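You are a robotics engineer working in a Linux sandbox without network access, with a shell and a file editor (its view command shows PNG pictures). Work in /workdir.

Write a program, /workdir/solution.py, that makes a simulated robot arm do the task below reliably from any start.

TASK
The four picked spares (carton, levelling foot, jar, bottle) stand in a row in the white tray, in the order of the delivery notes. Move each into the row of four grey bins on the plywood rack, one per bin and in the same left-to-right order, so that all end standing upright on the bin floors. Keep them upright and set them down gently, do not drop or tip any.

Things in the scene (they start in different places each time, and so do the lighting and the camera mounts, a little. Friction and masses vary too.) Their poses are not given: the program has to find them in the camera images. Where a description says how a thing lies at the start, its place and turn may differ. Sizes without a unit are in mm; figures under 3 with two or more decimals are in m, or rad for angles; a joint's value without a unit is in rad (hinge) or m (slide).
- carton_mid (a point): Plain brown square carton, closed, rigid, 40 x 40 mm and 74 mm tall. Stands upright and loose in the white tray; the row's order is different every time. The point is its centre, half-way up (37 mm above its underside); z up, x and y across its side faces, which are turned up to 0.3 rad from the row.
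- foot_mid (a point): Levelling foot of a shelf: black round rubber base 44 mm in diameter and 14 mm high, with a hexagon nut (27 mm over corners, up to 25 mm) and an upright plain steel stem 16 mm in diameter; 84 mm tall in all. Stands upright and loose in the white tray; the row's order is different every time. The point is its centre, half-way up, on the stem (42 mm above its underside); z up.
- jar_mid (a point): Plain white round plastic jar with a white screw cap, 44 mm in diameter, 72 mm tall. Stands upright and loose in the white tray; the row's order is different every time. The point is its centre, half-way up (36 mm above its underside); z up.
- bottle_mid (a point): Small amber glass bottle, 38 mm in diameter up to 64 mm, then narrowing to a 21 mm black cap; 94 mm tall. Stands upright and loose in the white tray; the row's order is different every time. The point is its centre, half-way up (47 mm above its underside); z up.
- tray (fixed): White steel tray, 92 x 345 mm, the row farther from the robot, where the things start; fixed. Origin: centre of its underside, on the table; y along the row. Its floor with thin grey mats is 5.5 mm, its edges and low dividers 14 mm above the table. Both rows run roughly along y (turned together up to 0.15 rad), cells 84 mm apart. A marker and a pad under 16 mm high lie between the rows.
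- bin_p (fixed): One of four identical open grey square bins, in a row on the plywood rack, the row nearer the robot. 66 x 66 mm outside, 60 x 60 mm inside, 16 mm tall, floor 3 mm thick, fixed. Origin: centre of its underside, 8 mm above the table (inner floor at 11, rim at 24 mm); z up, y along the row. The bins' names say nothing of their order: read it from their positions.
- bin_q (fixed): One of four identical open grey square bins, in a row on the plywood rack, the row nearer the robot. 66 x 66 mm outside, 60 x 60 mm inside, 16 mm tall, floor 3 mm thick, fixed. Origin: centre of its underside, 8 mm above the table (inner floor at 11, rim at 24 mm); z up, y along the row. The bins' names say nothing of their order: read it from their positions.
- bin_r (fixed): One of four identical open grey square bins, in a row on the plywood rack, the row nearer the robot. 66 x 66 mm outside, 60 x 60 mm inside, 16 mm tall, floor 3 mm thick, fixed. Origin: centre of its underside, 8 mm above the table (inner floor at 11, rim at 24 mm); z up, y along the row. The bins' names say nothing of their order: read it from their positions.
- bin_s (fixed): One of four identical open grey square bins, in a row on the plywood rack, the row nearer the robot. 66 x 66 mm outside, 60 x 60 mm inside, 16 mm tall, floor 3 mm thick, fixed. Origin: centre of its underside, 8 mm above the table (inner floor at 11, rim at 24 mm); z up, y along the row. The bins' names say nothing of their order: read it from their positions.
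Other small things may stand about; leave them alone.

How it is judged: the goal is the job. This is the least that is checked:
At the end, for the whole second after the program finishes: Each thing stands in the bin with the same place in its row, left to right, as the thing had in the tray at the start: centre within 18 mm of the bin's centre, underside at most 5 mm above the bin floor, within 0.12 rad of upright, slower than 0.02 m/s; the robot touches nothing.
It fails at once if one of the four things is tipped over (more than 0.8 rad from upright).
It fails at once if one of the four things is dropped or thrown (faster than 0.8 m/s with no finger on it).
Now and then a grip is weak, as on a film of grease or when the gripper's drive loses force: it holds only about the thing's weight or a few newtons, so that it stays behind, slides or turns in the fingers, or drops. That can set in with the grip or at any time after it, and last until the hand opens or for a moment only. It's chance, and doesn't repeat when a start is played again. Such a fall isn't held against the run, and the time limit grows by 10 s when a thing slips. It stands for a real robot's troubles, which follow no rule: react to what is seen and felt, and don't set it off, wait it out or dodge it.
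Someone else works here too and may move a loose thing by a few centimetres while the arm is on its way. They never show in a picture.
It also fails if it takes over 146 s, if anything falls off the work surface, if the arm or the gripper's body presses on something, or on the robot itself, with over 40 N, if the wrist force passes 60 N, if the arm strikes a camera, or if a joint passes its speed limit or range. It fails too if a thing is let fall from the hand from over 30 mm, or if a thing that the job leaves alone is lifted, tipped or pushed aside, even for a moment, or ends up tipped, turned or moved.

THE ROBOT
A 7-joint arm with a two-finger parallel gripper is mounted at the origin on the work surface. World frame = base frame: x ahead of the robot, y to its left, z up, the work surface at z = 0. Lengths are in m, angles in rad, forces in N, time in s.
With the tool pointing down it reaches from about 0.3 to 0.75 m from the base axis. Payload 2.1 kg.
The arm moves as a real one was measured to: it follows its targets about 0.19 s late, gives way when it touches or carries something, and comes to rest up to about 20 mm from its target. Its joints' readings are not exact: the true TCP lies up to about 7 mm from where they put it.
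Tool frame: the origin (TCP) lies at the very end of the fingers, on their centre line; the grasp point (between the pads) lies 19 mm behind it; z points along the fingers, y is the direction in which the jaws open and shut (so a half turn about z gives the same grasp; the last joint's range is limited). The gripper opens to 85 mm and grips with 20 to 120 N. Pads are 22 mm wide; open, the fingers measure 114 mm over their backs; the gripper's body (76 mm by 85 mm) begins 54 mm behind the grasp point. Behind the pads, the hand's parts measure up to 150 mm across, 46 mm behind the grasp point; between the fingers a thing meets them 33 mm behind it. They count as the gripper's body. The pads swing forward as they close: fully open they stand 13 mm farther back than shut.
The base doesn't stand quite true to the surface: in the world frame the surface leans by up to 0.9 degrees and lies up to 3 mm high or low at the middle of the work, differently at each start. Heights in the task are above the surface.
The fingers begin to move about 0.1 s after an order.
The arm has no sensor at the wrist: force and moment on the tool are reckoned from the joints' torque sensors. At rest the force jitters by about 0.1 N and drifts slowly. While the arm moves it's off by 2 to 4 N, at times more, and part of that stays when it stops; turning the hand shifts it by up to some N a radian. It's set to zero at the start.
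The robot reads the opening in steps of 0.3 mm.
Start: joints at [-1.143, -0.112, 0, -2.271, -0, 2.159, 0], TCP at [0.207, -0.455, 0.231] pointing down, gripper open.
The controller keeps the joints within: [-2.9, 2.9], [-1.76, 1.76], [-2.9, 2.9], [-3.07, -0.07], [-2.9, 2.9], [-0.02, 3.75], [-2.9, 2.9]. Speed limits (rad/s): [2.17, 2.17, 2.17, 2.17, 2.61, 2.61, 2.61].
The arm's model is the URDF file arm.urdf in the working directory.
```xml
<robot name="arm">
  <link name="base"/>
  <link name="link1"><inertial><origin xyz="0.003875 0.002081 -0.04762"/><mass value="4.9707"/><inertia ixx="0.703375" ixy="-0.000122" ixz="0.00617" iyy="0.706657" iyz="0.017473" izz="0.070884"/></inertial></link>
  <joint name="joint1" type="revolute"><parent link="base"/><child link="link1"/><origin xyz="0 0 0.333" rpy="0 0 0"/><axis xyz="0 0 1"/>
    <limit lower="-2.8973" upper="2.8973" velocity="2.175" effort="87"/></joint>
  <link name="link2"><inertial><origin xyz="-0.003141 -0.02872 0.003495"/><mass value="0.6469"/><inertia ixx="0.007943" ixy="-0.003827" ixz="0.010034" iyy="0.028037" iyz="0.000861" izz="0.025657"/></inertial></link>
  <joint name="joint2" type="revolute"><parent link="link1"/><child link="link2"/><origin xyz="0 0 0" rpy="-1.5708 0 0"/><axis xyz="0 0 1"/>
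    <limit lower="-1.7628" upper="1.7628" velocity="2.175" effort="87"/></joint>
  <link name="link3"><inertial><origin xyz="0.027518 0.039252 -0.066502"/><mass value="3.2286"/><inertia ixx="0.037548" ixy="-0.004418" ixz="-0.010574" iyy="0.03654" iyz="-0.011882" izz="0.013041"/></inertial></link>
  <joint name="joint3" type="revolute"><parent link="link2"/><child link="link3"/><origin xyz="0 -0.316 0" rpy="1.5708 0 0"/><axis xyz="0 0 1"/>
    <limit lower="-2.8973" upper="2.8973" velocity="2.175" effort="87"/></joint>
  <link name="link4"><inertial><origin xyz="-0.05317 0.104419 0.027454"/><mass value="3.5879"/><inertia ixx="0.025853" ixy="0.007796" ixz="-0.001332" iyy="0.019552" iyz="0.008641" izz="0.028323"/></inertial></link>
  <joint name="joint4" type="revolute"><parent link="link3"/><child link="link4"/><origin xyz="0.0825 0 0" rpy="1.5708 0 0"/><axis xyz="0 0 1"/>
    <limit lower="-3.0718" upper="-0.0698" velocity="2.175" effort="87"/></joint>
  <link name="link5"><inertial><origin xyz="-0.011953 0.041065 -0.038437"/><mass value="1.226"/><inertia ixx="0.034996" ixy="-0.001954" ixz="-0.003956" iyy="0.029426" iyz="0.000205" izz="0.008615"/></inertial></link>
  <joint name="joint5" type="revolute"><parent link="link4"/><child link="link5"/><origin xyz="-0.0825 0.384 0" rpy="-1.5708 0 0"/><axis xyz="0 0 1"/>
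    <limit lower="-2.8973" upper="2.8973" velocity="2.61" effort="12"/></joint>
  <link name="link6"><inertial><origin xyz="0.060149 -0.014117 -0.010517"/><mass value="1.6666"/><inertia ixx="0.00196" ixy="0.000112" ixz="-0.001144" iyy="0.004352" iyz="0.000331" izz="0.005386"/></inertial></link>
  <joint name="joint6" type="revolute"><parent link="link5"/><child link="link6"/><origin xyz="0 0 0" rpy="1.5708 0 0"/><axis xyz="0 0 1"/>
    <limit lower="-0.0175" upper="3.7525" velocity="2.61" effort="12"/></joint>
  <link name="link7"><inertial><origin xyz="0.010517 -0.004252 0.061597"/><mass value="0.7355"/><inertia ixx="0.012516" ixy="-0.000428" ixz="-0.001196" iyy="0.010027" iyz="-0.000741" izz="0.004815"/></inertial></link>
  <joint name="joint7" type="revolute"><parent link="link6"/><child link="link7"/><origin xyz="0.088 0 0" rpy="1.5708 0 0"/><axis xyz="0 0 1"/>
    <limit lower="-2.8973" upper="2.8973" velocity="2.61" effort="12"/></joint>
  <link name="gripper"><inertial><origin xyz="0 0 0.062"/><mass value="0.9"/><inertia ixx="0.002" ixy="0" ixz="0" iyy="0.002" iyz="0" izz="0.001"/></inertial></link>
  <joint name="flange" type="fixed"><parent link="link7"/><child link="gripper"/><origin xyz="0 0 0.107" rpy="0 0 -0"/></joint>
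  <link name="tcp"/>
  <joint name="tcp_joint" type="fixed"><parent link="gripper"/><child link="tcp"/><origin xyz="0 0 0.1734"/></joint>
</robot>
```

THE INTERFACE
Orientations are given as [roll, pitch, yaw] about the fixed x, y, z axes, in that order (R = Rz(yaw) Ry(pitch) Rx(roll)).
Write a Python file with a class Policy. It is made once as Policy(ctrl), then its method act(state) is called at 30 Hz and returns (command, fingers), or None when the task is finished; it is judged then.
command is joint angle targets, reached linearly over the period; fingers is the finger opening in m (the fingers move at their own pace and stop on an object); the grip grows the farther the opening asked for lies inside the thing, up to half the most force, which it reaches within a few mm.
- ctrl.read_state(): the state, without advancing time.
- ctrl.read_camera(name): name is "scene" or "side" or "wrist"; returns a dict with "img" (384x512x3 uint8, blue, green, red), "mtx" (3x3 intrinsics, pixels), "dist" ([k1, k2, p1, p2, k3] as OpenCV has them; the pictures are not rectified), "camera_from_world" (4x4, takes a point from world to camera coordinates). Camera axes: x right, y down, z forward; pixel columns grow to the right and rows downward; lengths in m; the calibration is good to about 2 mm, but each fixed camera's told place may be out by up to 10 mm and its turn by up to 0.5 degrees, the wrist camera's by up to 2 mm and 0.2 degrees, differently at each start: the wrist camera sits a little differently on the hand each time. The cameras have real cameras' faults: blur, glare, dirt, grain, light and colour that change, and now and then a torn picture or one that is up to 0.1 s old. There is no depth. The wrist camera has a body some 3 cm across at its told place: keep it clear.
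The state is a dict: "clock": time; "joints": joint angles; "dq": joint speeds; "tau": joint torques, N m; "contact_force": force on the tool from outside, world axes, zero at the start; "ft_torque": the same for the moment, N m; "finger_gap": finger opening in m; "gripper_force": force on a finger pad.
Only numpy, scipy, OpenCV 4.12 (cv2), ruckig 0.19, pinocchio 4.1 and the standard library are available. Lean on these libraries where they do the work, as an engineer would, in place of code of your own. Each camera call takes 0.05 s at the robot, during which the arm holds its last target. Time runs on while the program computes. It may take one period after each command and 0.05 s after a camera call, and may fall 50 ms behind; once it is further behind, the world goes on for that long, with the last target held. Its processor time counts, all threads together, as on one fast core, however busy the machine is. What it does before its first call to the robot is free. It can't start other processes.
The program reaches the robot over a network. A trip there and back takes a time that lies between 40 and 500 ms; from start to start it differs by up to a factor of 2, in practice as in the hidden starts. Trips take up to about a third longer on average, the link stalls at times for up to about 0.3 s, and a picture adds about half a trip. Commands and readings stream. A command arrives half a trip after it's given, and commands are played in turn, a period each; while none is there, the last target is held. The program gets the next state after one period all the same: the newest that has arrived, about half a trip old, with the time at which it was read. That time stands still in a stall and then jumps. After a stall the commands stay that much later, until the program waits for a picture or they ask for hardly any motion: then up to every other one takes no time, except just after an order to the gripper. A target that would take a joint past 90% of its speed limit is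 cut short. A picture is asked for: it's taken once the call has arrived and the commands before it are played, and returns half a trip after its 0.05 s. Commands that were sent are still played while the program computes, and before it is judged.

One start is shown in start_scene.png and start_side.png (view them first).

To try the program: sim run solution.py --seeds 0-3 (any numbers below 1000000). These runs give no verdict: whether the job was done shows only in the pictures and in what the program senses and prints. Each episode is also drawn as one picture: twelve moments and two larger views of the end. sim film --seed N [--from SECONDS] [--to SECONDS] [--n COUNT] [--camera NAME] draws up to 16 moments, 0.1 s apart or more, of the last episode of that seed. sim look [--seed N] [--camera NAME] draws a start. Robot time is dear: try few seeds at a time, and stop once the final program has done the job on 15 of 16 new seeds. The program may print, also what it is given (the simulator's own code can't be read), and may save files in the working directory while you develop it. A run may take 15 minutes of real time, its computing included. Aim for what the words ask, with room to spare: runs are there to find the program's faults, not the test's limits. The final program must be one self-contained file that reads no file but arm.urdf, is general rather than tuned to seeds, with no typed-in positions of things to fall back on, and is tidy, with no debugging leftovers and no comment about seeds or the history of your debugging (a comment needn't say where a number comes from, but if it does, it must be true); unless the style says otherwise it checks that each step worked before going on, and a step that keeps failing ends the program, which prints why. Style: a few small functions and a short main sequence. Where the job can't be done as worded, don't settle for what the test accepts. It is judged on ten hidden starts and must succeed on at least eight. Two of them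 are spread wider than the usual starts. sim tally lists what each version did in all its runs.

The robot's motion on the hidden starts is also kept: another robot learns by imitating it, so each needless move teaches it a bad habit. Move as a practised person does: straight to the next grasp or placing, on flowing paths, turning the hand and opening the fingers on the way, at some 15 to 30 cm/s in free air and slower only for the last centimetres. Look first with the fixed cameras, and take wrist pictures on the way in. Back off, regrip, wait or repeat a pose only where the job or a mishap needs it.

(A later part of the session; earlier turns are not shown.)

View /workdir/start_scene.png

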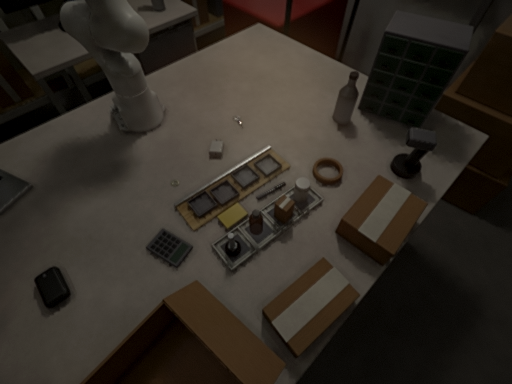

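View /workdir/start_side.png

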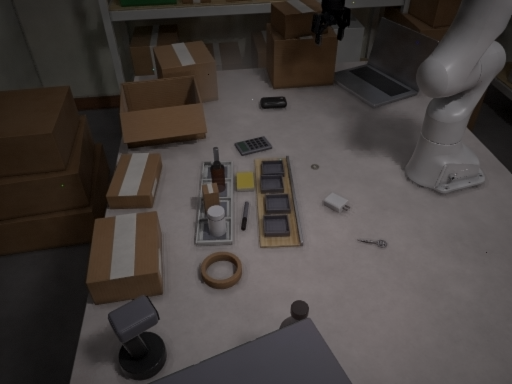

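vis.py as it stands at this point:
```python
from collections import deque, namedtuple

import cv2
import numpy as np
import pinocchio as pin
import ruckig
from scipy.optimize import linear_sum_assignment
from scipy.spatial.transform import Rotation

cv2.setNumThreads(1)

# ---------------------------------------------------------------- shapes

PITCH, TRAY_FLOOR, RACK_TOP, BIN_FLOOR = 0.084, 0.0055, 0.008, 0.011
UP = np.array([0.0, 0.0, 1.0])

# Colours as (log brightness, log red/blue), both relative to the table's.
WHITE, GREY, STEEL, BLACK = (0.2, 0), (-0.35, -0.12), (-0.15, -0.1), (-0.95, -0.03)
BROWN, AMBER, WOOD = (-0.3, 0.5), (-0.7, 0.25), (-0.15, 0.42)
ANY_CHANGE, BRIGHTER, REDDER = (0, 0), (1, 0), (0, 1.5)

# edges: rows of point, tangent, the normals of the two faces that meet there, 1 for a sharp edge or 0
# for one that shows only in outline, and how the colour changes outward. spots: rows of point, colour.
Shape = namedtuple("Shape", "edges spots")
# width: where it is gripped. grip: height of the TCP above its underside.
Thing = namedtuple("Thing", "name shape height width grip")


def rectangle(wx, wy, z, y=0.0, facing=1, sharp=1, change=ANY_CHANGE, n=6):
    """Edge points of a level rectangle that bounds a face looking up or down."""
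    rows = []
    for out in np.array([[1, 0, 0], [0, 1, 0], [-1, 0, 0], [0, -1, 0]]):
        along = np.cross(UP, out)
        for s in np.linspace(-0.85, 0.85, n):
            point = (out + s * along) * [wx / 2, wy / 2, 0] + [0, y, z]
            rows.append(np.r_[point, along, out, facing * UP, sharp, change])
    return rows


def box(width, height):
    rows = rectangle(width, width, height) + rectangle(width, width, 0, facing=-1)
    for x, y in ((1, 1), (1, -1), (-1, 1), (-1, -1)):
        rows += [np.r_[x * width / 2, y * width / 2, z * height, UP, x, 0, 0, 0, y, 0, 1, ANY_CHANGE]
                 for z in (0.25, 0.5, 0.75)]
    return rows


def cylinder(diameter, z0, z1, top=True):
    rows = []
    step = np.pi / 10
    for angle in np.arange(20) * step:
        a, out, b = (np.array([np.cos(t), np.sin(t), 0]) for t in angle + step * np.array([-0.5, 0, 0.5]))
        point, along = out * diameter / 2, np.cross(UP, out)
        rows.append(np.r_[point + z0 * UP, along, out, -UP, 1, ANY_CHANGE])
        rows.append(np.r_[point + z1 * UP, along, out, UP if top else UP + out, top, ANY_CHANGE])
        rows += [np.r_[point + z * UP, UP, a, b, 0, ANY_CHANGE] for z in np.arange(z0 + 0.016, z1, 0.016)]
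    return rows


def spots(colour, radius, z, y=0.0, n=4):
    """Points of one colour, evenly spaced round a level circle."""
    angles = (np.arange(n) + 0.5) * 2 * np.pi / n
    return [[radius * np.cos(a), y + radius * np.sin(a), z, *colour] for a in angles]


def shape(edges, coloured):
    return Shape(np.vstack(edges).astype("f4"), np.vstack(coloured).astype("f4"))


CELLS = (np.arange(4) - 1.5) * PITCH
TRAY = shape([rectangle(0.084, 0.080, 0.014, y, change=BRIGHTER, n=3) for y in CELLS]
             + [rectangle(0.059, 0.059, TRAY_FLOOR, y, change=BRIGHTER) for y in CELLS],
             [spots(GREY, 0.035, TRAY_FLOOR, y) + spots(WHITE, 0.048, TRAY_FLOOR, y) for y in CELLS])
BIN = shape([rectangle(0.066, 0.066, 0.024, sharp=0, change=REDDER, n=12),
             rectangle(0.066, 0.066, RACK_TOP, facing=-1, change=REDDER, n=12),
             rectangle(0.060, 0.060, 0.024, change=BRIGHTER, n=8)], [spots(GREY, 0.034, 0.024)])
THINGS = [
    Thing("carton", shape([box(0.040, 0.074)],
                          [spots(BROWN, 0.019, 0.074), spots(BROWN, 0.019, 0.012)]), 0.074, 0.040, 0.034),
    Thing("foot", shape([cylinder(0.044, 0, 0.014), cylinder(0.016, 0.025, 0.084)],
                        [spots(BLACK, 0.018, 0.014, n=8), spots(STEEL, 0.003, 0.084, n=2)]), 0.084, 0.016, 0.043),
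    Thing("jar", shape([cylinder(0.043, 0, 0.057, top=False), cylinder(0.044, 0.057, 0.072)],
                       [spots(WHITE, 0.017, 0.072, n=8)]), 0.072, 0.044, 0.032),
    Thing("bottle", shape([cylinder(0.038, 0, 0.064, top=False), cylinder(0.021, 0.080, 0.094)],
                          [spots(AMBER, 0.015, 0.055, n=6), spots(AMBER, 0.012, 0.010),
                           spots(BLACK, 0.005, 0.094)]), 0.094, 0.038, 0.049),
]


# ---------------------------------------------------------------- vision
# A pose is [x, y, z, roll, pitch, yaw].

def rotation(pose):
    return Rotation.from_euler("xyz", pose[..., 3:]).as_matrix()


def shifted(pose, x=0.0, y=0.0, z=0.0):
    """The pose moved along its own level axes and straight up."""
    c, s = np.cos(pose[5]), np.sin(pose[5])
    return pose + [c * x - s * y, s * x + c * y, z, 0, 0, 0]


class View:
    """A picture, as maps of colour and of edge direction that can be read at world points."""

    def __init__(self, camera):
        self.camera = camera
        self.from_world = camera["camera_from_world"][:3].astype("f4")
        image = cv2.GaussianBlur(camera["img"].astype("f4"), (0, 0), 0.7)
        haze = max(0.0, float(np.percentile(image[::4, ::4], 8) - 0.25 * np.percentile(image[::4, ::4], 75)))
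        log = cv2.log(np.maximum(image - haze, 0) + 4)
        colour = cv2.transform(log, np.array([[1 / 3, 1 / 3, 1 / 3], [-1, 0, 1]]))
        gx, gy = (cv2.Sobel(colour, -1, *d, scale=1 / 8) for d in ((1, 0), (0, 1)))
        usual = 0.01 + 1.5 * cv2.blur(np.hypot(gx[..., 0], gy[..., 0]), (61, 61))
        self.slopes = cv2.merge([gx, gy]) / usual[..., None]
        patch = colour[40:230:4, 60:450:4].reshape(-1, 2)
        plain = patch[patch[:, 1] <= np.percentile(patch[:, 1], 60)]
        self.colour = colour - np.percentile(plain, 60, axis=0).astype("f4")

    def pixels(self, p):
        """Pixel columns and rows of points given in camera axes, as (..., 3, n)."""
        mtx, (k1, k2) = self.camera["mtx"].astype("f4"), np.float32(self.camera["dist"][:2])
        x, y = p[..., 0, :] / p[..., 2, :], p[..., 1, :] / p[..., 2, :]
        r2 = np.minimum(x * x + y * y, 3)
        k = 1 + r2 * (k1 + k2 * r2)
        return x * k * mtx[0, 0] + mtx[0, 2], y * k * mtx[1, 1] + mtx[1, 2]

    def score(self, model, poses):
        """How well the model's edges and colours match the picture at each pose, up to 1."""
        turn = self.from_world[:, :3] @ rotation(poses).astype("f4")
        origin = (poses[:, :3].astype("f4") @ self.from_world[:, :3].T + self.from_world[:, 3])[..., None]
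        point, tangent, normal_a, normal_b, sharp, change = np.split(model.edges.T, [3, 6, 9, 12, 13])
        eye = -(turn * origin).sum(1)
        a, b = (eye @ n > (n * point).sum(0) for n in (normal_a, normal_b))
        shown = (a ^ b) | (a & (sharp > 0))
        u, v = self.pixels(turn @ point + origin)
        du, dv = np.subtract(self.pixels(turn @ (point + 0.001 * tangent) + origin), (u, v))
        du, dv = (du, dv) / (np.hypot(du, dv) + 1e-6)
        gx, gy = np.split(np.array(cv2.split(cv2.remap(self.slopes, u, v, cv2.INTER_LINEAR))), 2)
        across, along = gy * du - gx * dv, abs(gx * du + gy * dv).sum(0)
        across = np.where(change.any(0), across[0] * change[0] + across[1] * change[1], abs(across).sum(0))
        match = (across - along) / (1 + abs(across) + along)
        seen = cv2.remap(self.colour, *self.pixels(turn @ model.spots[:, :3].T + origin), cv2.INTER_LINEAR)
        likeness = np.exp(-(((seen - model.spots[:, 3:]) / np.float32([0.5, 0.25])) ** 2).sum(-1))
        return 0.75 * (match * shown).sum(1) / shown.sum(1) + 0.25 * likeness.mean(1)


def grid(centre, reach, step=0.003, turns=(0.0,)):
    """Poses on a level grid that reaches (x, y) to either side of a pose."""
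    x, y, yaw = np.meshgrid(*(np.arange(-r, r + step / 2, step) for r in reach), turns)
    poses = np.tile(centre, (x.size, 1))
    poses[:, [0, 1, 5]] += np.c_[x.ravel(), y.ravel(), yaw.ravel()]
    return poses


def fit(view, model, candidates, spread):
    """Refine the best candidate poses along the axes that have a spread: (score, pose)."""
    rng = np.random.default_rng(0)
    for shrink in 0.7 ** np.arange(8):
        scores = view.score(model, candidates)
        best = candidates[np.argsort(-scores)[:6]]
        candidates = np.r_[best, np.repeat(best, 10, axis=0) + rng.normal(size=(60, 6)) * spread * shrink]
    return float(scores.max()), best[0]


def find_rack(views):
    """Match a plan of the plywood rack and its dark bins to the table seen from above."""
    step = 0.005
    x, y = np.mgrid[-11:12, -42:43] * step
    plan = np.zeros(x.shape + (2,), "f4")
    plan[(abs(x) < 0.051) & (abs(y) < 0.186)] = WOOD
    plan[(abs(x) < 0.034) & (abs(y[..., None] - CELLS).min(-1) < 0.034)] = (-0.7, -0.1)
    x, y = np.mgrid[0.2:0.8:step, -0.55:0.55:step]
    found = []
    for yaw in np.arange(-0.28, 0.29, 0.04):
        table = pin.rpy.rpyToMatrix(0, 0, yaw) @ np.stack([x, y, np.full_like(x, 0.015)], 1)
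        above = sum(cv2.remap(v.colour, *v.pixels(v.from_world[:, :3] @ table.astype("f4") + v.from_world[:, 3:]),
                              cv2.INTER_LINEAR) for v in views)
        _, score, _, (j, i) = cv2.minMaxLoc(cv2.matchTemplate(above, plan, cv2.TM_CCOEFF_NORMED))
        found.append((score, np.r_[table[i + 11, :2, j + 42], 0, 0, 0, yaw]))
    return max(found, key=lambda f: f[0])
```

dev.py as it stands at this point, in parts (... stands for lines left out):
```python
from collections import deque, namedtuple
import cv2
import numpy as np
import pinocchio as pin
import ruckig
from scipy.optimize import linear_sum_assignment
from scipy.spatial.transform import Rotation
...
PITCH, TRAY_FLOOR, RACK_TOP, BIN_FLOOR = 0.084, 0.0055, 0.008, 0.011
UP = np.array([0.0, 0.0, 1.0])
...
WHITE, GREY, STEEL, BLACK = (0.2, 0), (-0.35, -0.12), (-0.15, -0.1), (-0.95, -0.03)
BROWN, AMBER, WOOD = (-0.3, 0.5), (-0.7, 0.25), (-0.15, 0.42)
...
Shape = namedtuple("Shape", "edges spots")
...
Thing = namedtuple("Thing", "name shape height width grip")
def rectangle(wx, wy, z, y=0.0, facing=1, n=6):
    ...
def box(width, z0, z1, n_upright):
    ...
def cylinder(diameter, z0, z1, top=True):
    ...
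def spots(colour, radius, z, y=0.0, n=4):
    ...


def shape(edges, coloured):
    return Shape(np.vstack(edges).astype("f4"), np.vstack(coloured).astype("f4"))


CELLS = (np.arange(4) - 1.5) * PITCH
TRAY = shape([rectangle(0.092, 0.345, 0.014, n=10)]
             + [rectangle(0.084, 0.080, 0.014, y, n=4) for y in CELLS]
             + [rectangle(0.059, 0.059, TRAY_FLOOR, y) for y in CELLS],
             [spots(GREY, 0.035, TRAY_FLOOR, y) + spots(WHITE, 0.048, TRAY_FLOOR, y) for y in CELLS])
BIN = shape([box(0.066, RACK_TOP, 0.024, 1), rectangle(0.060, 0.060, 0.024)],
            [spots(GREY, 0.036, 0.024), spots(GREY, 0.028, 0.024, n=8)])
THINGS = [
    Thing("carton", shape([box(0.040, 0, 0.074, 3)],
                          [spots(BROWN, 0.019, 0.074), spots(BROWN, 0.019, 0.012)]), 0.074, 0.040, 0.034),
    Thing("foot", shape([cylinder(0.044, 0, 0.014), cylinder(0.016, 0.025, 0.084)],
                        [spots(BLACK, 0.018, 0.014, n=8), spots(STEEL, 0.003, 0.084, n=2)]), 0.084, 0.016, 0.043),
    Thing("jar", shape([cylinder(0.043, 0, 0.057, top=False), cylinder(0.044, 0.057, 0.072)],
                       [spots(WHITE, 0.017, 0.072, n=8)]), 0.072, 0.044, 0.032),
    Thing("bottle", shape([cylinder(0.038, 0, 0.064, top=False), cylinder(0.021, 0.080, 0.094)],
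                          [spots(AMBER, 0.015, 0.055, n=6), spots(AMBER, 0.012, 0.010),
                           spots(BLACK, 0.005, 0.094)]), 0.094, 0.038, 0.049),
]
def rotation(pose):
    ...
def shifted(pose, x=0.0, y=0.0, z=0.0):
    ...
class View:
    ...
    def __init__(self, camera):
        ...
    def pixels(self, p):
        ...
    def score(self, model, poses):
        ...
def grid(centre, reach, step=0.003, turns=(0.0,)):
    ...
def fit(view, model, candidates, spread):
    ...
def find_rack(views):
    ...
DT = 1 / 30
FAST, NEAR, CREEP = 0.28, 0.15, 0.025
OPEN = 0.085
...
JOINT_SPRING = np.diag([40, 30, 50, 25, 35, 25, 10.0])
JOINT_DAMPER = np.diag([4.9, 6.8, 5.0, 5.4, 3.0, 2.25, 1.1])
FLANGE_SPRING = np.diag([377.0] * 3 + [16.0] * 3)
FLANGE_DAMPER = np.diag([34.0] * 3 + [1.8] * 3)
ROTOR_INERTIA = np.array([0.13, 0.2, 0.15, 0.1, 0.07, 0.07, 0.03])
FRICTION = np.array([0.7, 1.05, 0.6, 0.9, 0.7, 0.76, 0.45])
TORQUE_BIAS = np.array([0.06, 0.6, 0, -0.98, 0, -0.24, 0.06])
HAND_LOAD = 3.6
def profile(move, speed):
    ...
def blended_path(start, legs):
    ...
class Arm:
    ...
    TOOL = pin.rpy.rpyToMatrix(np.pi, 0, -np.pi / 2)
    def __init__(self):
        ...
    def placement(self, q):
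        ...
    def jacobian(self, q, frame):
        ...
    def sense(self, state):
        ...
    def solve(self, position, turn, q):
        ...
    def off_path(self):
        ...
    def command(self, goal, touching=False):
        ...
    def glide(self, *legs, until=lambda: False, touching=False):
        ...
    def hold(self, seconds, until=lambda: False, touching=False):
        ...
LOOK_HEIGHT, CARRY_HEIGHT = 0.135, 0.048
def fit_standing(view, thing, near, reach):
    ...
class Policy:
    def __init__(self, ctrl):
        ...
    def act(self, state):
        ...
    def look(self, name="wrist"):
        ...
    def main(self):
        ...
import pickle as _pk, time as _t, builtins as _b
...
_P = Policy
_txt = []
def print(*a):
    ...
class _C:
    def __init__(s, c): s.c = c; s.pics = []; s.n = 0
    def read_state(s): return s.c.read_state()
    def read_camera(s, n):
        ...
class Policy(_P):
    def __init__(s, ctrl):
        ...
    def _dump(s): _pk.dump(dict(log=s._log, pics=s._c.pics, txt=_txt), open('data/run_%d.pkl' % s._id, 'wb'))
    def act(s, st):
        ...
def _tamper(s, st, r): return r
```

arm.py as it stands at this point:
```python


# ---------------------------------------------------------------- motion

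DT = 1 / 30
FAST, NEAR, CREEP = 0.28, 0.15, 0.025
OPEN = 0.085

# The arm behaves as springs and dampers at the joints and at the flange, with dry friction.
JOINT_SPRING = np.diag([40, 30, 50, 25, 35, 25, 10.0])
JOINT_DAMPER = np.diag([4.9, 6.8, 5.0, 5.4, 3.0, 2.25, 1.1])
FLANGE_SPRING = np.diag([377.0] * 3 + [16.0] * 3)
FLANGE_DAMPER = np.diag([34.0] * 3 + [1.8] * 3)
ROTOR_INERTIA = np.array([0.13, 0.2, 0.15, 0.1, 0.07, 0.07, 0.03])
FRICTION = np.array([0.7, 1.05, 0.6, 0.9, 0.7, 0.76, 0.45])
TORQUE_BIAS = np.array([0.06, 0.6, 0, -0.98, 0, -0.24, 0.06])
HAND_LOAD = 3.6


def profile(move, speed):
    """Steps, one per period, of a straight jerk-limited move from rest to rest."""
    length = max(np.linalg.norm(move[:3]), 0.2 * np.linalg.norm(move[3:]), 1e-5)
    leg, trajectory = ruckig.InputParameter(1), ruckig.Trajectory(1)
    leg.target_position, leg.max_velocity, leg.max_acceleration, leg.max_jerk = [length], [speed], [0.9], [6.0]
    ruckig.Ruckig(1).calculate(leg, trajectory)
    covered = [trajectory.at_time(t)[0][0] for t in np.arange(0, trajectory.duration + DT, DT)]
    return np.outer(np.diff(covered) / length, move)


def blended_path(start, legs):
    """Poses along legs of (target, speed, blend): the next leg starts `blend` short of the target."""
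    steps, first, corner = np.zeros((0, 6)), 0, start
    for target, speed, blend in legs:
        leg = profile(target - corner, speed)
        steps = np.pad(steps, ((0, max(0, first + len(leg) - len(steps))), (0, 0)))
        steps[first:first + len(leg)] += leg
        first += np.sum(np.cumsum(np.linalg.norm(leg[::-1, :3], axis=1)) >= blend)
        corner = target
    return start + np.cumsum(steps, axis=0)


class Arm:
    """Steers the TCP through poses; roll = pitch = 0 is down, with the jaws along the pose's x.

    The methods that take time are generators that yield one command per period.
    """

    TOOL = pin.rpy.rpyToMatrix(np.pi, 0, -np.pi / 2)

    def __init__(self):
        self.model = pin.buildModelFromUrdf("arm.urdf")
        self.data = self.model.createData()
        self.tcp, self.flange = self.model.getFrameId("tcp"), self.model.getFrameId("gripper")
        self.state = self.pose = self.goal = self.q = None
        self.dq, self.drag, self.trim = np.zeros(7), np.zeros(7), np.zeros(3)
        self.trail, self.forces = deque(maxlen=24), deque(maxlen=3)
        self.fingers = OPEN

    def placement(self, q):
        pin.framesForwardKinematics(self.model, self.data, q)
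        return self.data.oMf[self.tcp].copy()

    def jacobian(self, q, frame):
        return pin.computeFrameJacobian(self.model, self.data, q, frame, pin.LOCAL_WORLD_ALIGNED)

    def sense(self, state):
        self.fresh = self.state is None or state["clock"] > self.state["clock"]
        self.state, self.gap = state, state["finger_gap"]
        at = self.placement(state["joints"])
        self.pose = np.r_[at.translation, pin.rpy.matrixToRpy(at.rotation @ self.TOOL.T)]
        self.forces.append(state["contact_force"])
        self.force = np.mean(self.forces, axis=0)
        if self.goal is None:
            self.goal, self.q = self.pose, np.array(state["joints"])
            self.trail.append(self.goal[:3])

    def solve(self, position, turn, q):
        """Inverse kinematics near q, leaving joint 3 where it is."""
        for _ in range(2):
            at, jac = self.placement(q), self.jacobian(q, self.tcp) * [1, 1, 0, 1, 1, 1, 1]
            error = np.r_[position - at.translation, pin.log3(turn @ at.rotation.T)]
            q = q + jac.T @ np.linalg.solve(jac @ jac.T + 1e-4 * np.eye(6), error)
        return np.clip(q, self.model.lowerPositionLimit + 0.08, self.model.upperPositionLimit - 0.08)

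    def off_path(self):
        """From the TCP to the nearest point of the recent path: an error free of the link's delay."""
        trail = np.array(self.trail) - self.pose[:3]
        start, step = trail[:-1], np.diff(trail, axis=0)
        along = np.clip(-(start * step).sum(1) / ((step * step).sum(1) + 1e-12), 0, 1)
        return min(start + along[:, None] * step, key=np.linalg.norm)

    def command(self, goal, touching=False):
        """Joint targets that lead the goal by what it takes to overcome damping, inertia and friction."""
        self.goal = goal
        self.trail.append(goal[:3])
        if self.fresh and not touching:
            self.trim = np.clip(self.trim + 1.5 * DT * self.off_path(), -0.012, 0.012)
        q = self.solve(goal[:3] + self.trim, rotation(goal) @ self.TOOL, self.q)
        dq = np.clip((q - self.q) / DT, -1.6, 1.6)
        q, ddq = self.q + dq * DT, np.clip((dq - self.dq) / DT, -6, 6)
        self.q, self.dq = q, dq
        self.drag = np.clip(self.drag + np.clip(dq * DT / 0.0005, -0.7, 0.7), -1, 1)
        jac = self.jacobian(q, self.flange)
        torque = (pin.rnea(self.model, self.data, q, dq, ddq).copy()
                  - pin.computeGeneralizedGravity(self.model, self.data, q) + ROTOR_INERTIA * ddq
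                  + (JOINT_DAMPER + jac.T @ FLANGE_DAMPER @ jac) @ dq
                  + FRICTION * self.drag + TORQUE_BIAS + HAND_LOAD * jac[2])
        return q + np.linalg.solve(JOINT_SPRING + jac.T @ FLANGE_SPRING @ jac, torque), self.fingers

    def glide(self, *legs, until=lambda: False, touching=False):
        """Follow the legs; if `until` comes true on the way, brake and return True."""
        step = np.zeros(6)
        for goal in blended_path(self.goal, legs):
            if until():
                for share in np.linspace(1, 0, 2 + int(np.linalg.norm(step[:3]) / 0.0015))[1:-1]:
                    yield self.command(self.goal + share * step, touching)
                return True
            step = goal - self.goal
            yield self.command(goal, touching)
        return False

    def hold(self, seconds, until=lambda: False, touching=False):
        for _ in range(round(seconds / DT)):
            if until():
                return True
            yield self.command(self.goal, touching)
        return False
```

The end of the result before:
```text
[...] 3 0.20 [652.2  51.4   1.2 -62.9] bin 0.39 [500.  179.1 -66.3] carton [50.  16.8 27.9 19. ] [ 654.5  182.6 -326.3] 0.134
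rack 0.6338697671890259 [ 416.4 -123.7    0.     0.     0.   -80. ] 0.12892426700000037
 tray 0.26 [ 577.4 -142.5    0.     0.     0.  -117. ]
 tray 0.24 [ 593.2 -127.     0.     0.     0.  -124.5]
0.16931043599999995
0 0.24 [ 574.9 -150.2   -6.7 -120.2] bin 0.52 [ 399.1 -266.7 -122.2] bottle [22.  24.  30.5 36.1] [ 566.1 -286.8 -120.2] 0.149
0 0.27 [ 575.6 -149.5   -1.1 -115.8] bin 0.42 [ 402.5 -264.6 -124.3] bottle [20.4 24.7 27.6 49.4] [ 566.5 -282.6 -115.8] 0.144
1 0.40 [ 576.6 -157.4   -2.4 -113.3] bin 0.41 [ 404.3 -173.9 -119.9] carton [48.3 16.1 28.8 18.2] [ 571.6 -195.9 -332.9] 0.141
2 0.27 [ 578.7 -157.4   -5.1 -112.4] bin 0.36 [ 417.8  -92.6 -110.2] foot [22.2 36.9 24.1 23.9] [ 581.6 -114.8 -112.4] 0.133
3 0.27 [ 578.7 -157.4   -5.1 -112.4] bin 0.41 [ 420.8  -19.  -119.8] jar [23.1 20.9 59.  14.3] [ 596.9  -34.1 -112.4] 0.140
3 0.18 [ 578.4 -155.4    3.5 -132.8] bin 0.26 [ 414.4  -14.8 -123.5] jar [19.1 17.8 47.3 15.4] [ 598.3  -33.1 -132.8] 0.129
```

```bash
cd /workdir; python3 - <<'E'
import pickle,glob,cv2,numpy as np
d=pickle.load(open(sorted(glob.glob('data/sv*'))[1],'rb'));w=d['w']
X=cv2.triangulatePoints(*[c['mtx']@c['camera_from_world'][:3] for c in w[:2]],np.array([309.,228]),np.array([301.,298]));print('flap',(X/X[3]).ravel())
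def sub(a,b):
    global s
    assert a in s,a
    s=s.replace(a,b)
s=open('vis.py').read()
sub("shape([rectangle(0.084, 0.080, 0.014, y, change=BRIGHTER, n=3) for y in CELLS]","shape([rectangle(0.092, 0.345, 0.014, n=10)]\n             + [rectangle(0.084, 0.080, 0.014, y, n=4) for y in CELLS]")
a=s.index("    def score");b=s.index("def find_rack")
s=s[:a]+'''    def score(self, model, poses):
        """How well the model's edges and colours match the picture at each pose, up to 1."""
        turn = self.from_world[:, :3] @ rotation(poses).astype("f4")
        origin = (poses[:, :3].astype("f4") @ self.from_world[:, :3].T + self.from_world[:, 3])[..., None]
        point, tangent, normal_a, normal_b, sharp, change = np.split(model.edges.T, [3, 6, 9, 12, 13])
        eye = -(turn * origin).sum(1)
        a, b = (eye @ n > (n * point).sum(0) for n in (normal_a, normal_b))
        shown = (a ^ b) | (a & (sharp > 0))
        point, tangent, change, shown = (np.compress(shown.any(0), x, 1) for x in (point, tangent, change, shown))

        u, v = self.pixels(turn @ point + origin)
        du, dv = self.pixels(turn @ (point + 0.001 * tangent) + origin)
        du, dv = du - u, dv - v
        gx, gy = np.split(np.array(cv2.split(cv2.remap(self.slopes, u, v, cv2.INTER_LINEAR))), 2)
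        across, along = gy * du - gx * dv, abs(gx * du + gy * dv).sum(0)
        across = np.where(change.any(0), across[0] * change[0] + across[1] * change[1], abs(across).sum(0))
        match = (across - along) / (np.sqrt(du * du + dv * dv + 1e-9) + abs(across) + along)

        seen = cv2.remap(self.colour, *self.pixels(turn @ model.spots[:, :3].T + origin), cv2.INTER_LINEAR)
        likeness = np.exp(-(seen - model.spots[:, 3:]) ** 2 @ np.float32([4, 16]))
        return 0.75 * (match * shown).sum(1) / shown.sum(1) + 0.25 * likeness.mean(1)


def around(pose, **offsets):
    """Every combination of the offsets (x, y, z, roll, pitch, yaw) from a pose, along its level axes."""
    mesh = np.meshgrid(*(offsets.get(axis, 0.0) for axis in AXES))
    moves = np.stack(mesh, -1).reshape(-1, 6)
    moves[:, :3] = moves[:, :3] @ pin.rpy.rpyToMatrix(0, 0, pose[5]).T
    return pose + moves


def span(reach, step=0.003):
    return np.arange(-round(reach / step), round(reach / step) + 1) * step


def fit(view, model, candidates, free):
    """Refine the best of the candidate poses along the free axes."""
    spread = np.array([0.002, 0.002, 0.002, 0.06, 0.06, 0.003 / abs(model.edges[:, 1]).max()])
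    spread *= [axis in free.split() for axis in AXES]
    rng = np.random.default_rng(0)
    for shrink in 0.75 ** np.arange(9):
        scores = np.hstack([view.score(model, candidates[i:i + 200]) for i in range(0, len(candidates), 200)])
        best = candidates[np.argsort(-scores)[:6]]
        candidates = np.r_[best, np.repeat(best, 9, axis=0) + rng.normal(size=(54, 6)) * spread * shrink]
    return Match(float(scores.max()), best[0])


def best_of(matches):
    return max(matches, key=lambda match: match.score)


'''+s[b:]
sub("found.append((score,","found.append(Match(score,");sub("return max(found, key=lambda f: f[0])","return best_of(found)")
sub('''# A pose is [x, y, z, roll, pitch, yaw].

''','''# A pose is [x, y, z, roll, pitch, yaw]; a thing's is that of the centre of its underside.

AXES = "x", "y", "z", "roll", "pitch", "yaw"
Match = namedtuple("Match", "score pose")


''')
sub('''def shifted''','''def as_frame(pose):
    return pin.SE3(rotation(pose), pose[:3])


def as_pose(frame):
    return np.r_[frame.translation, pin.rpy.matrixToRpy(frame.rotation)]


def within(pose, x=0.0, y=0.0, z=0.0, roll=0.0, yaw=0.0):
    """The world pose of one that is given in another pose's own axes."""
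    return as_pose(as_frame(pose) * as_frame(np.array([x, y, z, roll, 0, yaw])))


def tilt(pose):
    return np.arccos(np.cos(pose[3]) * np.cos(pose[4]))


def shifted''')
sub('''camera):
        self.camera = camera
        self.from_world = camera["camera_from_world"][:3].astype("f4")''','''camera, correction=np.eye(4)):
        self.camera = camera
        self.from_world = (camera["camera_from_world"] @ correction)[:3].astype("f4")''')
open('vis.py','w').write(s)

s=open('arm.py').read()
s=s.replace(", touching=False","").replace(", touching)",")").replace("self.fresh and not touching","self.fresh and np.linalg.norm(self.force) < 6")
sub("HAND_LOAD = 3.6\n","HAND_LOAD = 3.6\nREADING_OFFSET = np.array([0, 0, 0, 0, 0.026, -0.005, -0.005])  # calibrated with the wrist camera\n")
sub('''def profile(move, speed):''','''def distance(move):
    """Length of a change of pose, a radian counting as 15 cm."""
    return np.linalg.norm(move * [1, 1, 1, 0.15, 0.15, 0.15], axis=-1)


def profile(move, speed):''')
sub("max(np.linalg.norm(move[:3]), 0.2 * np.linalg.norm(move[3:]), 1e-5)","max(distance(move), 1e-6)")
sub("np.linalg.norm(leg[::-1, :3], axis=1)","distance(leg[::-1])")
a=s.index("    def sense");b=s.index("    def solve")
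s=s[:a]+'''    def sense(self, state):
        self.fresh, self.clock = state["clock"] != self.clock, state["clock"]
        self.gap, self.squeeze = state["finger_gap"], state["gripper_force"]
        self.joints = state["joints"] + READING_OFFSET
        at = self.placement(self.joints)
        self.pose = as_pose(pin.SE3(at.rotation @ self.TOOL.T, at.translation))
        self.sinking = -self.jacobian(self.joints, self.tcp)[2] @ state["dq"]
        self.forces.append(state["contact_force"])
        self.force = np.mean(self.forces, axis=0)
        if self.goal is None:
            self.goal, self.q = self.pose, self.joints
            self.trail.append(self.goal[:3])

    def told_from_true(self):
        """What the reading offsets do to the pose that is told for the wrist camera."""
        return (self.placement(self.q - READING_OFFSET) * self.placement(self.q).inverse()).homogeneous

'''+s[b:]
sub("self.state = self.pose = self.goal = self.q = None","self.clock = self.goal = self.q = None")
open('arm.py','w').write(s)
E
cat > job.py <<'E'


# ---------------------------------------------------------------- the job

ROW_GAP = 0.165                            # tray from rack, roughly
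LOOK_HEIGHT, CARRY_HEIGHT = 0.135, 0.052   # of the TCP; of a carried thing's underside
SEEN = 0.27                                # least score of a match that is believed
TRIES = 4


class Failure(Exception):
    pass


def find_standing(view, thing, near, reach):
    square = thing.name == "carton"
    poses = around(near, x=span(reach), y=span(reach), yaw=span(0.5 * square, 0.25))
    return fit(view, thing.shape, poses, "x y yaw" if square else "x y")


def find_strayed(view, thing, near):
    """Search widely for a thing that may stand, lean or lie, on the table or on something low."""
    area = dict(x=span(0.1, 0.004), y=span(0.08, 0.004))
    yaws = span(0.75 * (thing.name == "carton"), 0.25)
    standing = fit(view, thing.shape, around(near, **area, z=(0.003, 0.012), yaw=yaws), "x y z yaw")
    tilted = best_of(fit(view, thing.shape, around(near, **area, z=z, roll=roll, yaw=np.arange(0, 6.2, step)),
                         "x y z roll pitch yaw") for roll, z, step in ((0.3, 0.013, 0.785), (1.57, 0.026, 0.26)))
    print('strayed', standing, tilted)
    return tilted if tilted.score > standing.score + 0.03 and tilt(tilted.pose) > 0.1 else standing


def find_held(view, thing, hand):
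    """Where a thing is in the hand, in which it may have slid or turned."""
    slides = dict(y=span(0.008, 0.002), z=np.arange(-0.036, 0.008, 0.002))
    straight = fit(view, thing.shape, around(within(hand, z=-thing.grip), **slides), "x y z")
    swung = [around(within(within(hand, z=0.015, roll=roll), z=-thing.grip - 0.015), z=slides["z"])
             for roll in (-0.45, -0.3, -0.15, 0.15, 0.3, 0.45)]
    turned = fit(view, thing.shape, np.vstack(swung), "x y z roll")
    print('  held', round(straight.score, 2), round(turned.score, 2), (straight.pose - within(hand, z=-thing.grip)) * 1e3, round(turned.pose[3], 2))
    return turned if turned.score > straight.score + 0.04 and tilt(turned.pose) > 0.08 else straight


def find_bin(view, near, reach):
    return fit(view, BIN, around(near, x=span(reach), y=span(reach)), "x y")


def facing(thing, pose, yaw):
    """The same placement of a symmetric thing, turned about its own axis to near a yaw."""
    turn = yaw - pose[5]
    return within(pose, yaw=np.round(turn / (np.pi / 2)) * np.pi / 2 if thing.name == "carton" else turn)


def stands_in(pose, bin_pose):
    return tilt(pose) < 0.1 and np.linalg.norm((pose - bin_pose)[:2]) < 0.014


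class Policy:
    def __init__(self, ctrl):
        self.ctrl, self.arm = ctrl, Arm()
        self.tray = self.bins = None
        self.evidence = np.zeros((4, 4))   # for each slot, of its holding each of THINGS
        self.job = self.main()

    def act(self, state):
        self.arm.sense(state)
        return next(self.job, None)

    def main(self):
        try:
            self.survey()
            for slot in range(4):
                yield from self.deliver(slot)
            yield from self.arm.glide(self.rise())
            print("All four things stand in their bins.")
        except Failure as why:
            print("Stopped:", why)

    def deliver(self, slot):
        """Move one slot's thing to its bin, looking for it afresh after each mishap."""
        thing, pose = yield from self.inspect(slot)
        for _ in range(TRIES):
            mishap = ((yield from self.pick(thing, pose)) or (yield from self.carry(thing, slot))
                      or (yield from self.set_down(thing, slot)) or (yield from self.release(thing, slot)))
            if not mishap:
                return
            print(f"The {thing.name} {mishap}.")
            pose = yield from self.search(thing)
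            if stands_in(pose, self.bins[slot]):
                return
        raise Failure(f"the {thing.name} is not in its bin after {TRIES} tries")

    # ---- looking

    def survey(self):
        """Find both rows roughly, and a first guess at the order, with the fixed cameras."""
        for _ in range(TRIES):
            views = [View(self.ctrl.read_camera(name)) for name in ("scene", "side")]
            rack = find_rack(views)
            poses = around(rack.pose, x=ROW_GAP + span(0.036, 0.004), y=span(0.036, 0.004), yaw=span(0.05, 0.05))
            trays = [fit(view, TRAY, poses, "x y yaw") for view in views]
            print('survey', round(rack.score, 2), [(round(t.score, 2), (t.pose - rack.pose) * 1e3) for t in trays])
            if rack.score > 0.35 and best_of(trays).score > 0.15:
                break
        else:
            raise Failure("the fixed cameras do not show the rack and the tray")
        agree = distance(trays[0].pose - trays[1].pose) < 0.03
        self.tray = np.mean([tray.pose for tray in trays], axis=0) if agree else best_of(trays).pose
        self.bins = around(np.r_[rack.pose[:5], self.tray[5]], y=CELLS)
        for slot, y in enumerate(CELLS):
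            poses = around(trays[0].pose, x=span(0.015), y=y + span(0.015), z=TRAY_FLOOR)
            self.evidence[slot] = [0.5 * views[0].score(thing.shape, poses).max() for thing in THINGS]

    def look(self):
        yield from self.arm.hold(0.1)
        return View(self.ctrl.read_camera("wrist"), self.arm.told_from_true())

    def inspect(self, slot):
        """From above a slot, find its thing, its bin and the table's height: (thing, pose)."""
        yield from self.hover(shifted(self.tray, -0.015, CELLS[slot] - 0.015, LOOK_HEIGHT))
        for _ in range(TRIES):
            view = yield from self.look()
            tray = fit(view, TRAY, around(self.tray, x=span(0.021), y=span(0.021)), "x y z yaw")
            if tray.score > 0.2:
                self.tray = np.r_[tray.pose[:2], 0.6 * tray.pose[2] + 0.4 * self.tray[2], tray.pose[3:]]
            self.bins[:, 2:] = self.tray[2:]
            target = find_bin(view, self.bins[slot], 0.036)
            cell = shifted(self.tray, 0, CELLS[slot], TRAY_FLOOR)
            matches = [find_standing(view, thing, cell, 0.039) if self.evidence[slot, i] > -np.inf else Match(0, cell)
                       for i, thing in enumerate(THINGS)]
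            self.evidence[slot] += [match.score for match in matches]
            kind = linear_sum_assignment(-self.evidence[slot:])[1][0]
            print(slot, THINGS[kind].name, 100 * np.array([tray.score, target.score] + [m.score for m in matches]), 'tray', tray.pose[[0, 1, 2, 5]] * 1e3, 'off', (matches[kind].pose - cell)[[0, 1, 5]] * 1e3)
            if min(target.score, matches[kind].score) > SEEN:
                break
        if target.score < SEEN:
            raise Failure(f"bin {slot + 1} from the right cannot be seen")
        self.bins[slot], self.evidence[slot + 1:, kind] = target.pose, -np.inf
        thing, match = THINGS[kind], matches[kind]
        return thing, match.pose if match.score > SEEN else (yield from self.search(thing))

    def search(self, thing):
        """Rise and find a thing that is somewhere below the hand."""
        below = np.r_[self.arm.pose[:2], self.tray[2:]]
        yield from self.hover(shifted(below, y=-0.03, z=LOOK_HEIGHT + 0.02))
        for _ in range(TRIES):
            match = find_strayed((yield from self.look()), thing, below)
            if match.score > SEEN:
                if tilt(match.pose) > 0.8:
                    raise Failure(f"the {thing.name} lies on its side")
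                return match.pose
        raise Failure(f"the {thing.name} cannot be found")

    # ---- handling: each step returns what went wrong, or None

    def rise(self):
        """A leg straight up, which may be left once the fingers are clear of the things."""
        goal = self.arm.goal
        return shifted(goal, z=max(0, self.tray[2] + LOOK_HEIGHT - goal[2])), FAST, 0.04

    def hover(self, target):
        """Go over everything to a pose, opening the hand and giving up height only near the end."""
        self.arm.fingers = OPEN
        spare = max(0, self.arm.goal[2] - target[2] - 0.02)
        yield from self.arm.glide(self.rise(), (shifted(target, z=spare), FAST, 0.12), (target, FAST, 0))

    def holds(self, thing):
        return abs(self.arm.gap + 0.0015 - thing.width) < 0.004

    def pick(self, thing, pose):
        arm = self.arm
        pose = facing(thing, pose, self.tray[5])
        grasp, rest = within(pose, z=thing.grip), arm.force[2]
        arm.fingers = thing.width + 0.036
        if (yield from arm.glide((within(grasp, z=arm.goal[2] - grasp[2]), FAST, 0.025), (grasp, NEAR, 0),
                                 until=lambda: arm.force[2] > rest + 9)):
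            return "was not clear to reach"
        arm.fingers = 0.0
        match = fit((yield from self.look()), thing.shape, around(pose, x=span(0.036), y=span(0.036)), "x y")
        print('  low', round(match.score, 2), (match.pose - pose)[:2] * 1e3, (arm.pose - grasp) * 1e3)
        if arm.force[2] > rest + 9 or match.score > SEEN and distance(match.pose - pose) > 0.008:
            yield from self.let_go(thing)
            return "is not where it was seen"
        yield from arm.hold(1.5, until=lambda: arm.squeeze > 20 or arm.gap < thing.width - 0.008)
        if not (yield from arm.hold(0.3, until=lambda: arm.squeeze > 20 and self.holds(thing))):
            yield from self.let_go(thing)
            return "was not gripped firmly"

    def carry(self, thing, slot):
        arm, start = self.arm, self.arm.goal
        over = shifted(self.bins[slot], z=CARRY_HEIGHT + thing.grip)

        def weak_at_start():
            return arm.squeeze < 15 and np.linalg.norm((arm.goal - start)[:2]) < 0.003

        if (yield from arm.glide((shifted(start, z=over[2] - start[2]), FAST, 0.02), (over, FAST, 0),
                                 until=lambda: weak_at_start() or not self.holds(thing))):
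            if self.holds(thing):
                yield from arm.glide((start, NEAR, 0), until=lambda: not self.holds(thing) or arm.force[2] > 8)
                yield from self.let_go(thing)
            return "slipped in the fingers"

    def set_down(self, thing, slot):
        """Line the thing up with its bin in one picture, then lower it until the floor is felt."""
        arm, over = self.arm, self.arm.goal
        for _ in range(TRIES):
            view = yield from self.look()
            if not self.holds(thing):
                return "slipped out above its bin"
            target, held = find_bin(view, self.bins[slot], 0.015), find_held(view, thing, arm.goal)
            print('  bin', round(target.score, 2), (target.pose - self.bins[slot])[:2] * 1e3)
            if target.score > 0.2:
                self.bins[slot] = target.pose
            arm.sense(self.ctrl.read_state())
            hang = as_frame(held.pose if held.score > 0.2 else within(arm.pose, z=-thing.grip))
            grip = as_pose(hang.inverse() * as_frame(arm.pose))
            seat = within(shifted(self.bins[slot], z=BIN_FLOOR), *grip[:4])
            rest = arm.force[2]

            def landed():
                stalled = arm.pose[2] < seat[2] + 0.006 and arm.sinking < 0.008
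                return arm.force[2] > rest + (2 if stalled else 8) or not self.holds(thing)

            if not (yield from arm.glide((shifted(seat, z=over[2] - seat[2]), NEAR, 0.006),
                                         (shifted(seat, z=0.007), NEAR, 0.005),
                                         (shifted(seat, z=-0.012), CREEP, 0), until=landed)):
                yield from arm.hold(0.4, until=landed)
            print('  down', (arm.pose - seat) * 1e3, 'goal', round((arm.goal - seat)[2] * 1e3, 1), 'F', round(arm.force[2] - rest, 1), 'grip', grip[:4] * 1e3)
            if not self.holds(thing):
                return "slipped out above its bin"
            if arm.pose[2] < seat[2] + 0.008:
                return None
            yield from arm.glide((over, NEAR, 0))
        raise Failure(f"the {thing.name} does not go down into its bin")

    def let_go(self, thing):
        self.arm.fingers = OPEN
        yield from self.arm.hold(1.5, until=lambda: self.arm.gap > thing.width + 0.006)

    def release(self, thing, slot):
        """Take the pressure off while opening, and see that the thing stands."""
        arm = self.arm
        arm.fingers = OPEN
        yield from arm.glide((shifted(arm.goal, z=arm.pose[2] - arm.goal[2]), NEAR, 0))
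        view = View(self.ctrl.read_camera("wrist"), arm.told_from_true())
        match = find_standing(view, thing, shifted(self.bins[slot], z=BIN_FLOOR), 0.018)
        print('  placed', round(match.score, 2), (match.pose - self.bins[slot])[:2] * 1e3)
        yield from self.let_go(thing)
        if match.score < 0.2 or not stands_in(match.pose, self.bins[slot]):
            return "was not seen standing in its bin"
E
cat vis.py arm.py job.py devwrap.py > dev.py; sim run dev.py --seeds 6-9
```

```text
flap [ 0.65439319 -0.24129762  0.06666823  1.        ]
seed 6: ran (11.69 s, 0.55 s of it while the program computed)
  peaks (forces smoothed over 0.04 s; joint_speed as a share of its limit): {'wrist_N': 3.14, 'joint_speed': 0.56}
  printed:
    log 15376523413
    survey 0.59 [(0.21, array([169.4,  -1.7,   0. ,   0. ,   0. ,  42.3])), (0.18, array([166.1,  -0.6,   0. ,   0. ,   0. ,  35. ]))]
    0 foot [35.  48.  18.3 37.2 26.4 20.4] tray [674.6 -42.9   1.8 -43.1] off [2.1 8.3 0. ]
      low 0.38 [ 0.3 -1. ] [  0.1   1.5   2.   14.4   3.5 -10.7]
      held 0.33 0.33 [  0.4  -4.8 -34.9   0.    0.    0. ] -0.01
      bin 0.28 [ 1.3 -0.7]
      down [ -0.3   0.3 -13.3  13.9   7.1 -14.5] goal -12.0 F 1.2 grip [-3.5  4.6 78.5 14.3]
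      placed 0.27 [-7.3 12.2]
    The foot was not seen standing in its bin.
    strayed Match(score=0.3644042829672496, pose=array([ 0.5, -0.2,  0. ,  0. ,  0. , -0.1])) Match(score=0.46925716914913873, pose=array([ 0.5, -0.1,  0. ,  1.5,  0. ,  4.7]))
    Stopped: the foot lies on its side
seed 7: ran (30.9 s)
  peaks (forces smoothed over 0.04 s; joint_speed as a share of its limit): {'wrist_N': 8.2, 'joint_speed': 0.53}
  printed:
    log 15376515041
    survey 0.64 [(0.31, array([165.1, -14.2,   0. ,   0. ,   0. ,   1.9])), (0.34, array([173.8, -15.2,   0. ,   0. ,   0. ,   1.4]))]
    0 carton [36.1 53.8 53.2 17.1 26.8 20. ] tray [646.2  47.1  -0.5 -83.6] off [-0.3  6.9  2.8]
      low 0.48 [-0.5 -0.5] [ -0.9   0.5  -1.7  12.4   7.2 -12. ]
      held 0.42 0.34 [-3.5 -1.  -1.1  0.   0.   0. ] -0.44
      bin 0.23 [-0.2 -0.6]
      down [  1.2  -0.3  -4.    9.9   7.3 -16.3] goal -9.7 F 5.1 grip [ 0.1  0.5 36.2 11.2]
      placed 0.47 [0.6 1.5]
    1 foot [48.4 54.9  0.  44.1 30.9 23. ] tray [645.8  47.9   1.7 -85.5] off [-6.5 -2.1  0. ]
      low 0.44 [ 0.6 -0.2] [ -0.7   0.4  -1.8  11.8   9.5 -12.5]
      held 0.3 0.31 [ -1.7  -5.5 -34.5   0.    0.    0. ] -0.14
      bin 0.3 [-0.9 -0.1]
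      down [ -0.1  -0.  -13.2   9.   13.7 -15.6] goal -12.0 F -2.0 grip [-2.1  4.7 78.1 10. ]
      placed 0.3 [ 3.1 12.7]
    2 jar [48.4 59.9  0.   0.  51.4 13.2] tray [646.1  48.3   1.7 -88.5] off [3.8 0.5 0. ]
      low 0.34 [-1.3  2.6] [ -0.5  -0.5  -1.1  10.6  11.5 -12.4]
      held 0.39 0.37 [-2.1  1.8 -0.7  0.   0.   0. ] -0.33
      bin 0.29 [-0.4 -0.4]
      down [  1.1  -0.5  -4.2   6.1  12.4 -16.7] goal -9.7 F 3.1 grip [-0.1 -2.8 33.7  7.6]
      placed 0.35 [3.3 1. ]
    3 bottle [34.6 57.3  0.   0.   0.  52.5] tray [646.4  47.2   0.2 -85.8] off [-2.9 -3.4  0. ]
      low 0.52 [ 0.1 -0.3] [ -0.4  -0.2  -1.8   9.8  13.7 -10. ]
      held 0.49 0.35 [-2.6 -1.5  2.7  0.   0.   0. ] 0.32
      bin 0.36 [ 0.9 -0.6]
      down [  0.4  -0.3  -0.8   4.5  15.3 -15.3] goal -6.4 F 4.6 grip [ 0.1  0.  47.1  5.8]
      placed 0.47 [1.5 0.4]
    All four things stand in their bins.
seed 8: ran (31.51 s, 0.07 s of it while the program computed)
  peaks (forces smoothed over 0.04 s; joint_speed as a share of its limit): {'wrist_N': 7.93, 'joint_speed': 0.5}
  printed:
    log 15376660469
    survey 0.55 [(0.22, array([174.6,  14.4,   0. ,   0. ,   0. ,  77.2])), (0.17, array([155.4,   8.6,   0. ,   0. ,   0. ,  77. ]))]
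    0 foot [35.4 48.2 25.4 42.5 28.  22.4] tray [610.7  12.7  -1.2  79.2] off [-2.2 -0.2  0. ]
      low 0.44 [-0.3  0.1] [ -0.9   0.7  -1.1  13.6   3.  -13.5]
      held 0.34 0.34 [  0.7  -6.4 -39.3   0.    0.    0. ] -0.01
      bin 0.18 [ 6.7 -0.6]
      down [  0.3   0.1 -13.5  13.4   5.2 -15.9] goal -12.0 F 2.0 grip [-3.3  6.5 83.4 13.1]
      placed 0.31 [-3.   9.1]
    1 jar [44.1 41.6 23.5  0.  47.7 17.9] tray [610.1  13.8  -2.5  79.2] off [-1.5 -3.   0. ]
      low 0.39 [0.9 1.1] [ -1.2  -0.7  -1.3  12.5   5.5 -14.3]
      held 0.33 0.35 [-4.5  2.7 -1.   0.   0.   0. ] -0.33
      bin 0.25 [ 1.1 -0. ]
      down [  1.3  -0.1  -2.4  10.3   5.9 -16.2] goal -10.6 F 2.9 grip [ 0.7 -3.4 34.2 11.9]
      placed 0.35 [2.5 0.8]
    2 bottle [41.4 45.3 22.6  0.   0.  49.4] tray [609.7  13.7  -2.1  79.8] off [ 4.8 -4.6  0. ]
      low 0.5 [ 0.2 -0.2] [  0.7   0.6  10.6  12.7   6.9 -12.1]
      held 0.45 0.34 [-2.5 -3.4 -4.6  0.   0.   0. ] 0.23
      bin 0.35 [ 1.3 -0.8]
      down [  0.   -0.7  -0.9   9.6   9.7 -16.7] goal -5.6 F 2.6 grip [-0.1  2.7 55.  11.5]
      placed 0.44 [1.2 1.9]
    3 carton [30.7 44.2 54.6  0.   0.   0. ] tray [609.5  13.7  -2.   82. ] off [ -1.3  -3.  -34.3]
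      low 0.45 [-0.1  0.8] [ -0.9   0.1  -1.4   9.8  10.5 -13.3]
      held 0.42 0.27 [-3.6 -0.6  1.9  0.   0.   0. ] 0.4
      bin 0.18 [ 0.8 -1.2]
      down [  1.8  -0.   -1.1   7.1  10.5 -17. ] goal -7.2 F 6.9 grip [ 0.1 -0.7 33.9  8.8]
      placed 0.49 [2.  0.6]
    All four things stand in their bins.
seed 9: ran (30.89 s, 0.12 s of it while the program computed)
  peaks (forces smoothed over 0.04 s; joint_speed as a share of its limit): {'wrist_N': 6.7, 'joint_speed': 0.55}
  printed:
    log 15376504680
    survey 0.6 [(0.18, array([170.6,  10.5,   0. ,   0. ,   0. ,  -2.1])), (0.27, array([179.9,  35.3,   0. ,   0. ,   0. ,   7.7]))]
    0 jar [38.1 48.1 25.8 15.7 49.5 15.5] tray [653.4 -82.2  -1.3  78.4] off [8.6 6.3 0. ]
      low 0.38 [0.6 4.2] [-0.4  0.6 -2.2 15.8  0.8 -9.9]
      held 0.43 0.37 [-1.3 -2.8 -7.9  0.   0.   0. ] 0.11
      bin 0.31 [ 1.5 -0.4]
      down [  0.6  -0.2  -4.3  13.9   1.6 -14.6] goal -9.7 F 5.7 grip [-1.7  2.7 40.6 14.6]
      placed 0.41 [-0.2  1.5]
    1 foot [45.  42.3 24.6 36.8  0.  18. ] tray [653.5 -82.6  -2.6  77.3] off [-7.8 -5.2  0. ]
      low 0.4 [ 0.1 -0.7] [ -1.2   0.3  -1.8  14.9   2.9 -12.3]
      held 0.39 0.33 [-0.9 -2.4 -5.8  0.   0.   0. ] 0.1
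      bin 0.35 [ 1.3 -1.3]
      down [  1.3  -0.2  -5.3  11.8   1.2 -15.5] goal -12.0 F 2.1 grip [-2.2  2.4 49.7 14. ]
      placed 0.47 [1.1 2.1]
    2 bottle [39.4 44.7 26.   0.   0.  55. ] tray [653.1 -81.4  -3.1  81. ] off [4.  4.7 0. ]
      low 0.56 [ 0.3 -0.2] [ -0.7  -1.5  -1.5  13.7   5.6 -13.1]
      held 0.47 0.39 [-1.4  0.   0.1  0.   0.   0. ] 0.12
      bin 0.36 [ 1.5 -0. ]
      down [  0.2  -0.3  -0.8  11.8   6.6 -15.7] goal -5.6 F 3.9 grip [-1.4 -0.4 50.  13.1]
      placed 0.52 [1.6 0.5]
    3 carton [29.2 46.3 52.   0.   0.   0. ] tray [652.9 -81.6  -2.5  79.7] off [   5.1    0.5 -250.3]
      low 0.5 [-0.1  0.3] [ -0.9  -2.1  -1.4   8.6  11.2 -13.4]
      held 0.51 0.41 [-1.6 -0.8  0.   0.   0.   0. ] 0.18
      bin 0.26 [ 1.1 -1.7]
      down [  1.9  -0.2   0.1   9.4   6.9 -17. ] goal -6.4 F 2.5 grip [-1.3 -0.4 35.4 10. ]
      placed 0.58 [2.1 0.2]
    All four things stand in their bins.
seed 6 drawn, picture: /workdir/pics/film_13_6.png
seed 7 drawn, picture: /workdir/pics/film_13_7.png
seed 8 drawn, picture: /workdir/pics/film_13_8.png
seed 9 drawn, picture: /workdir/pics/film_13_9.png
4 run
```

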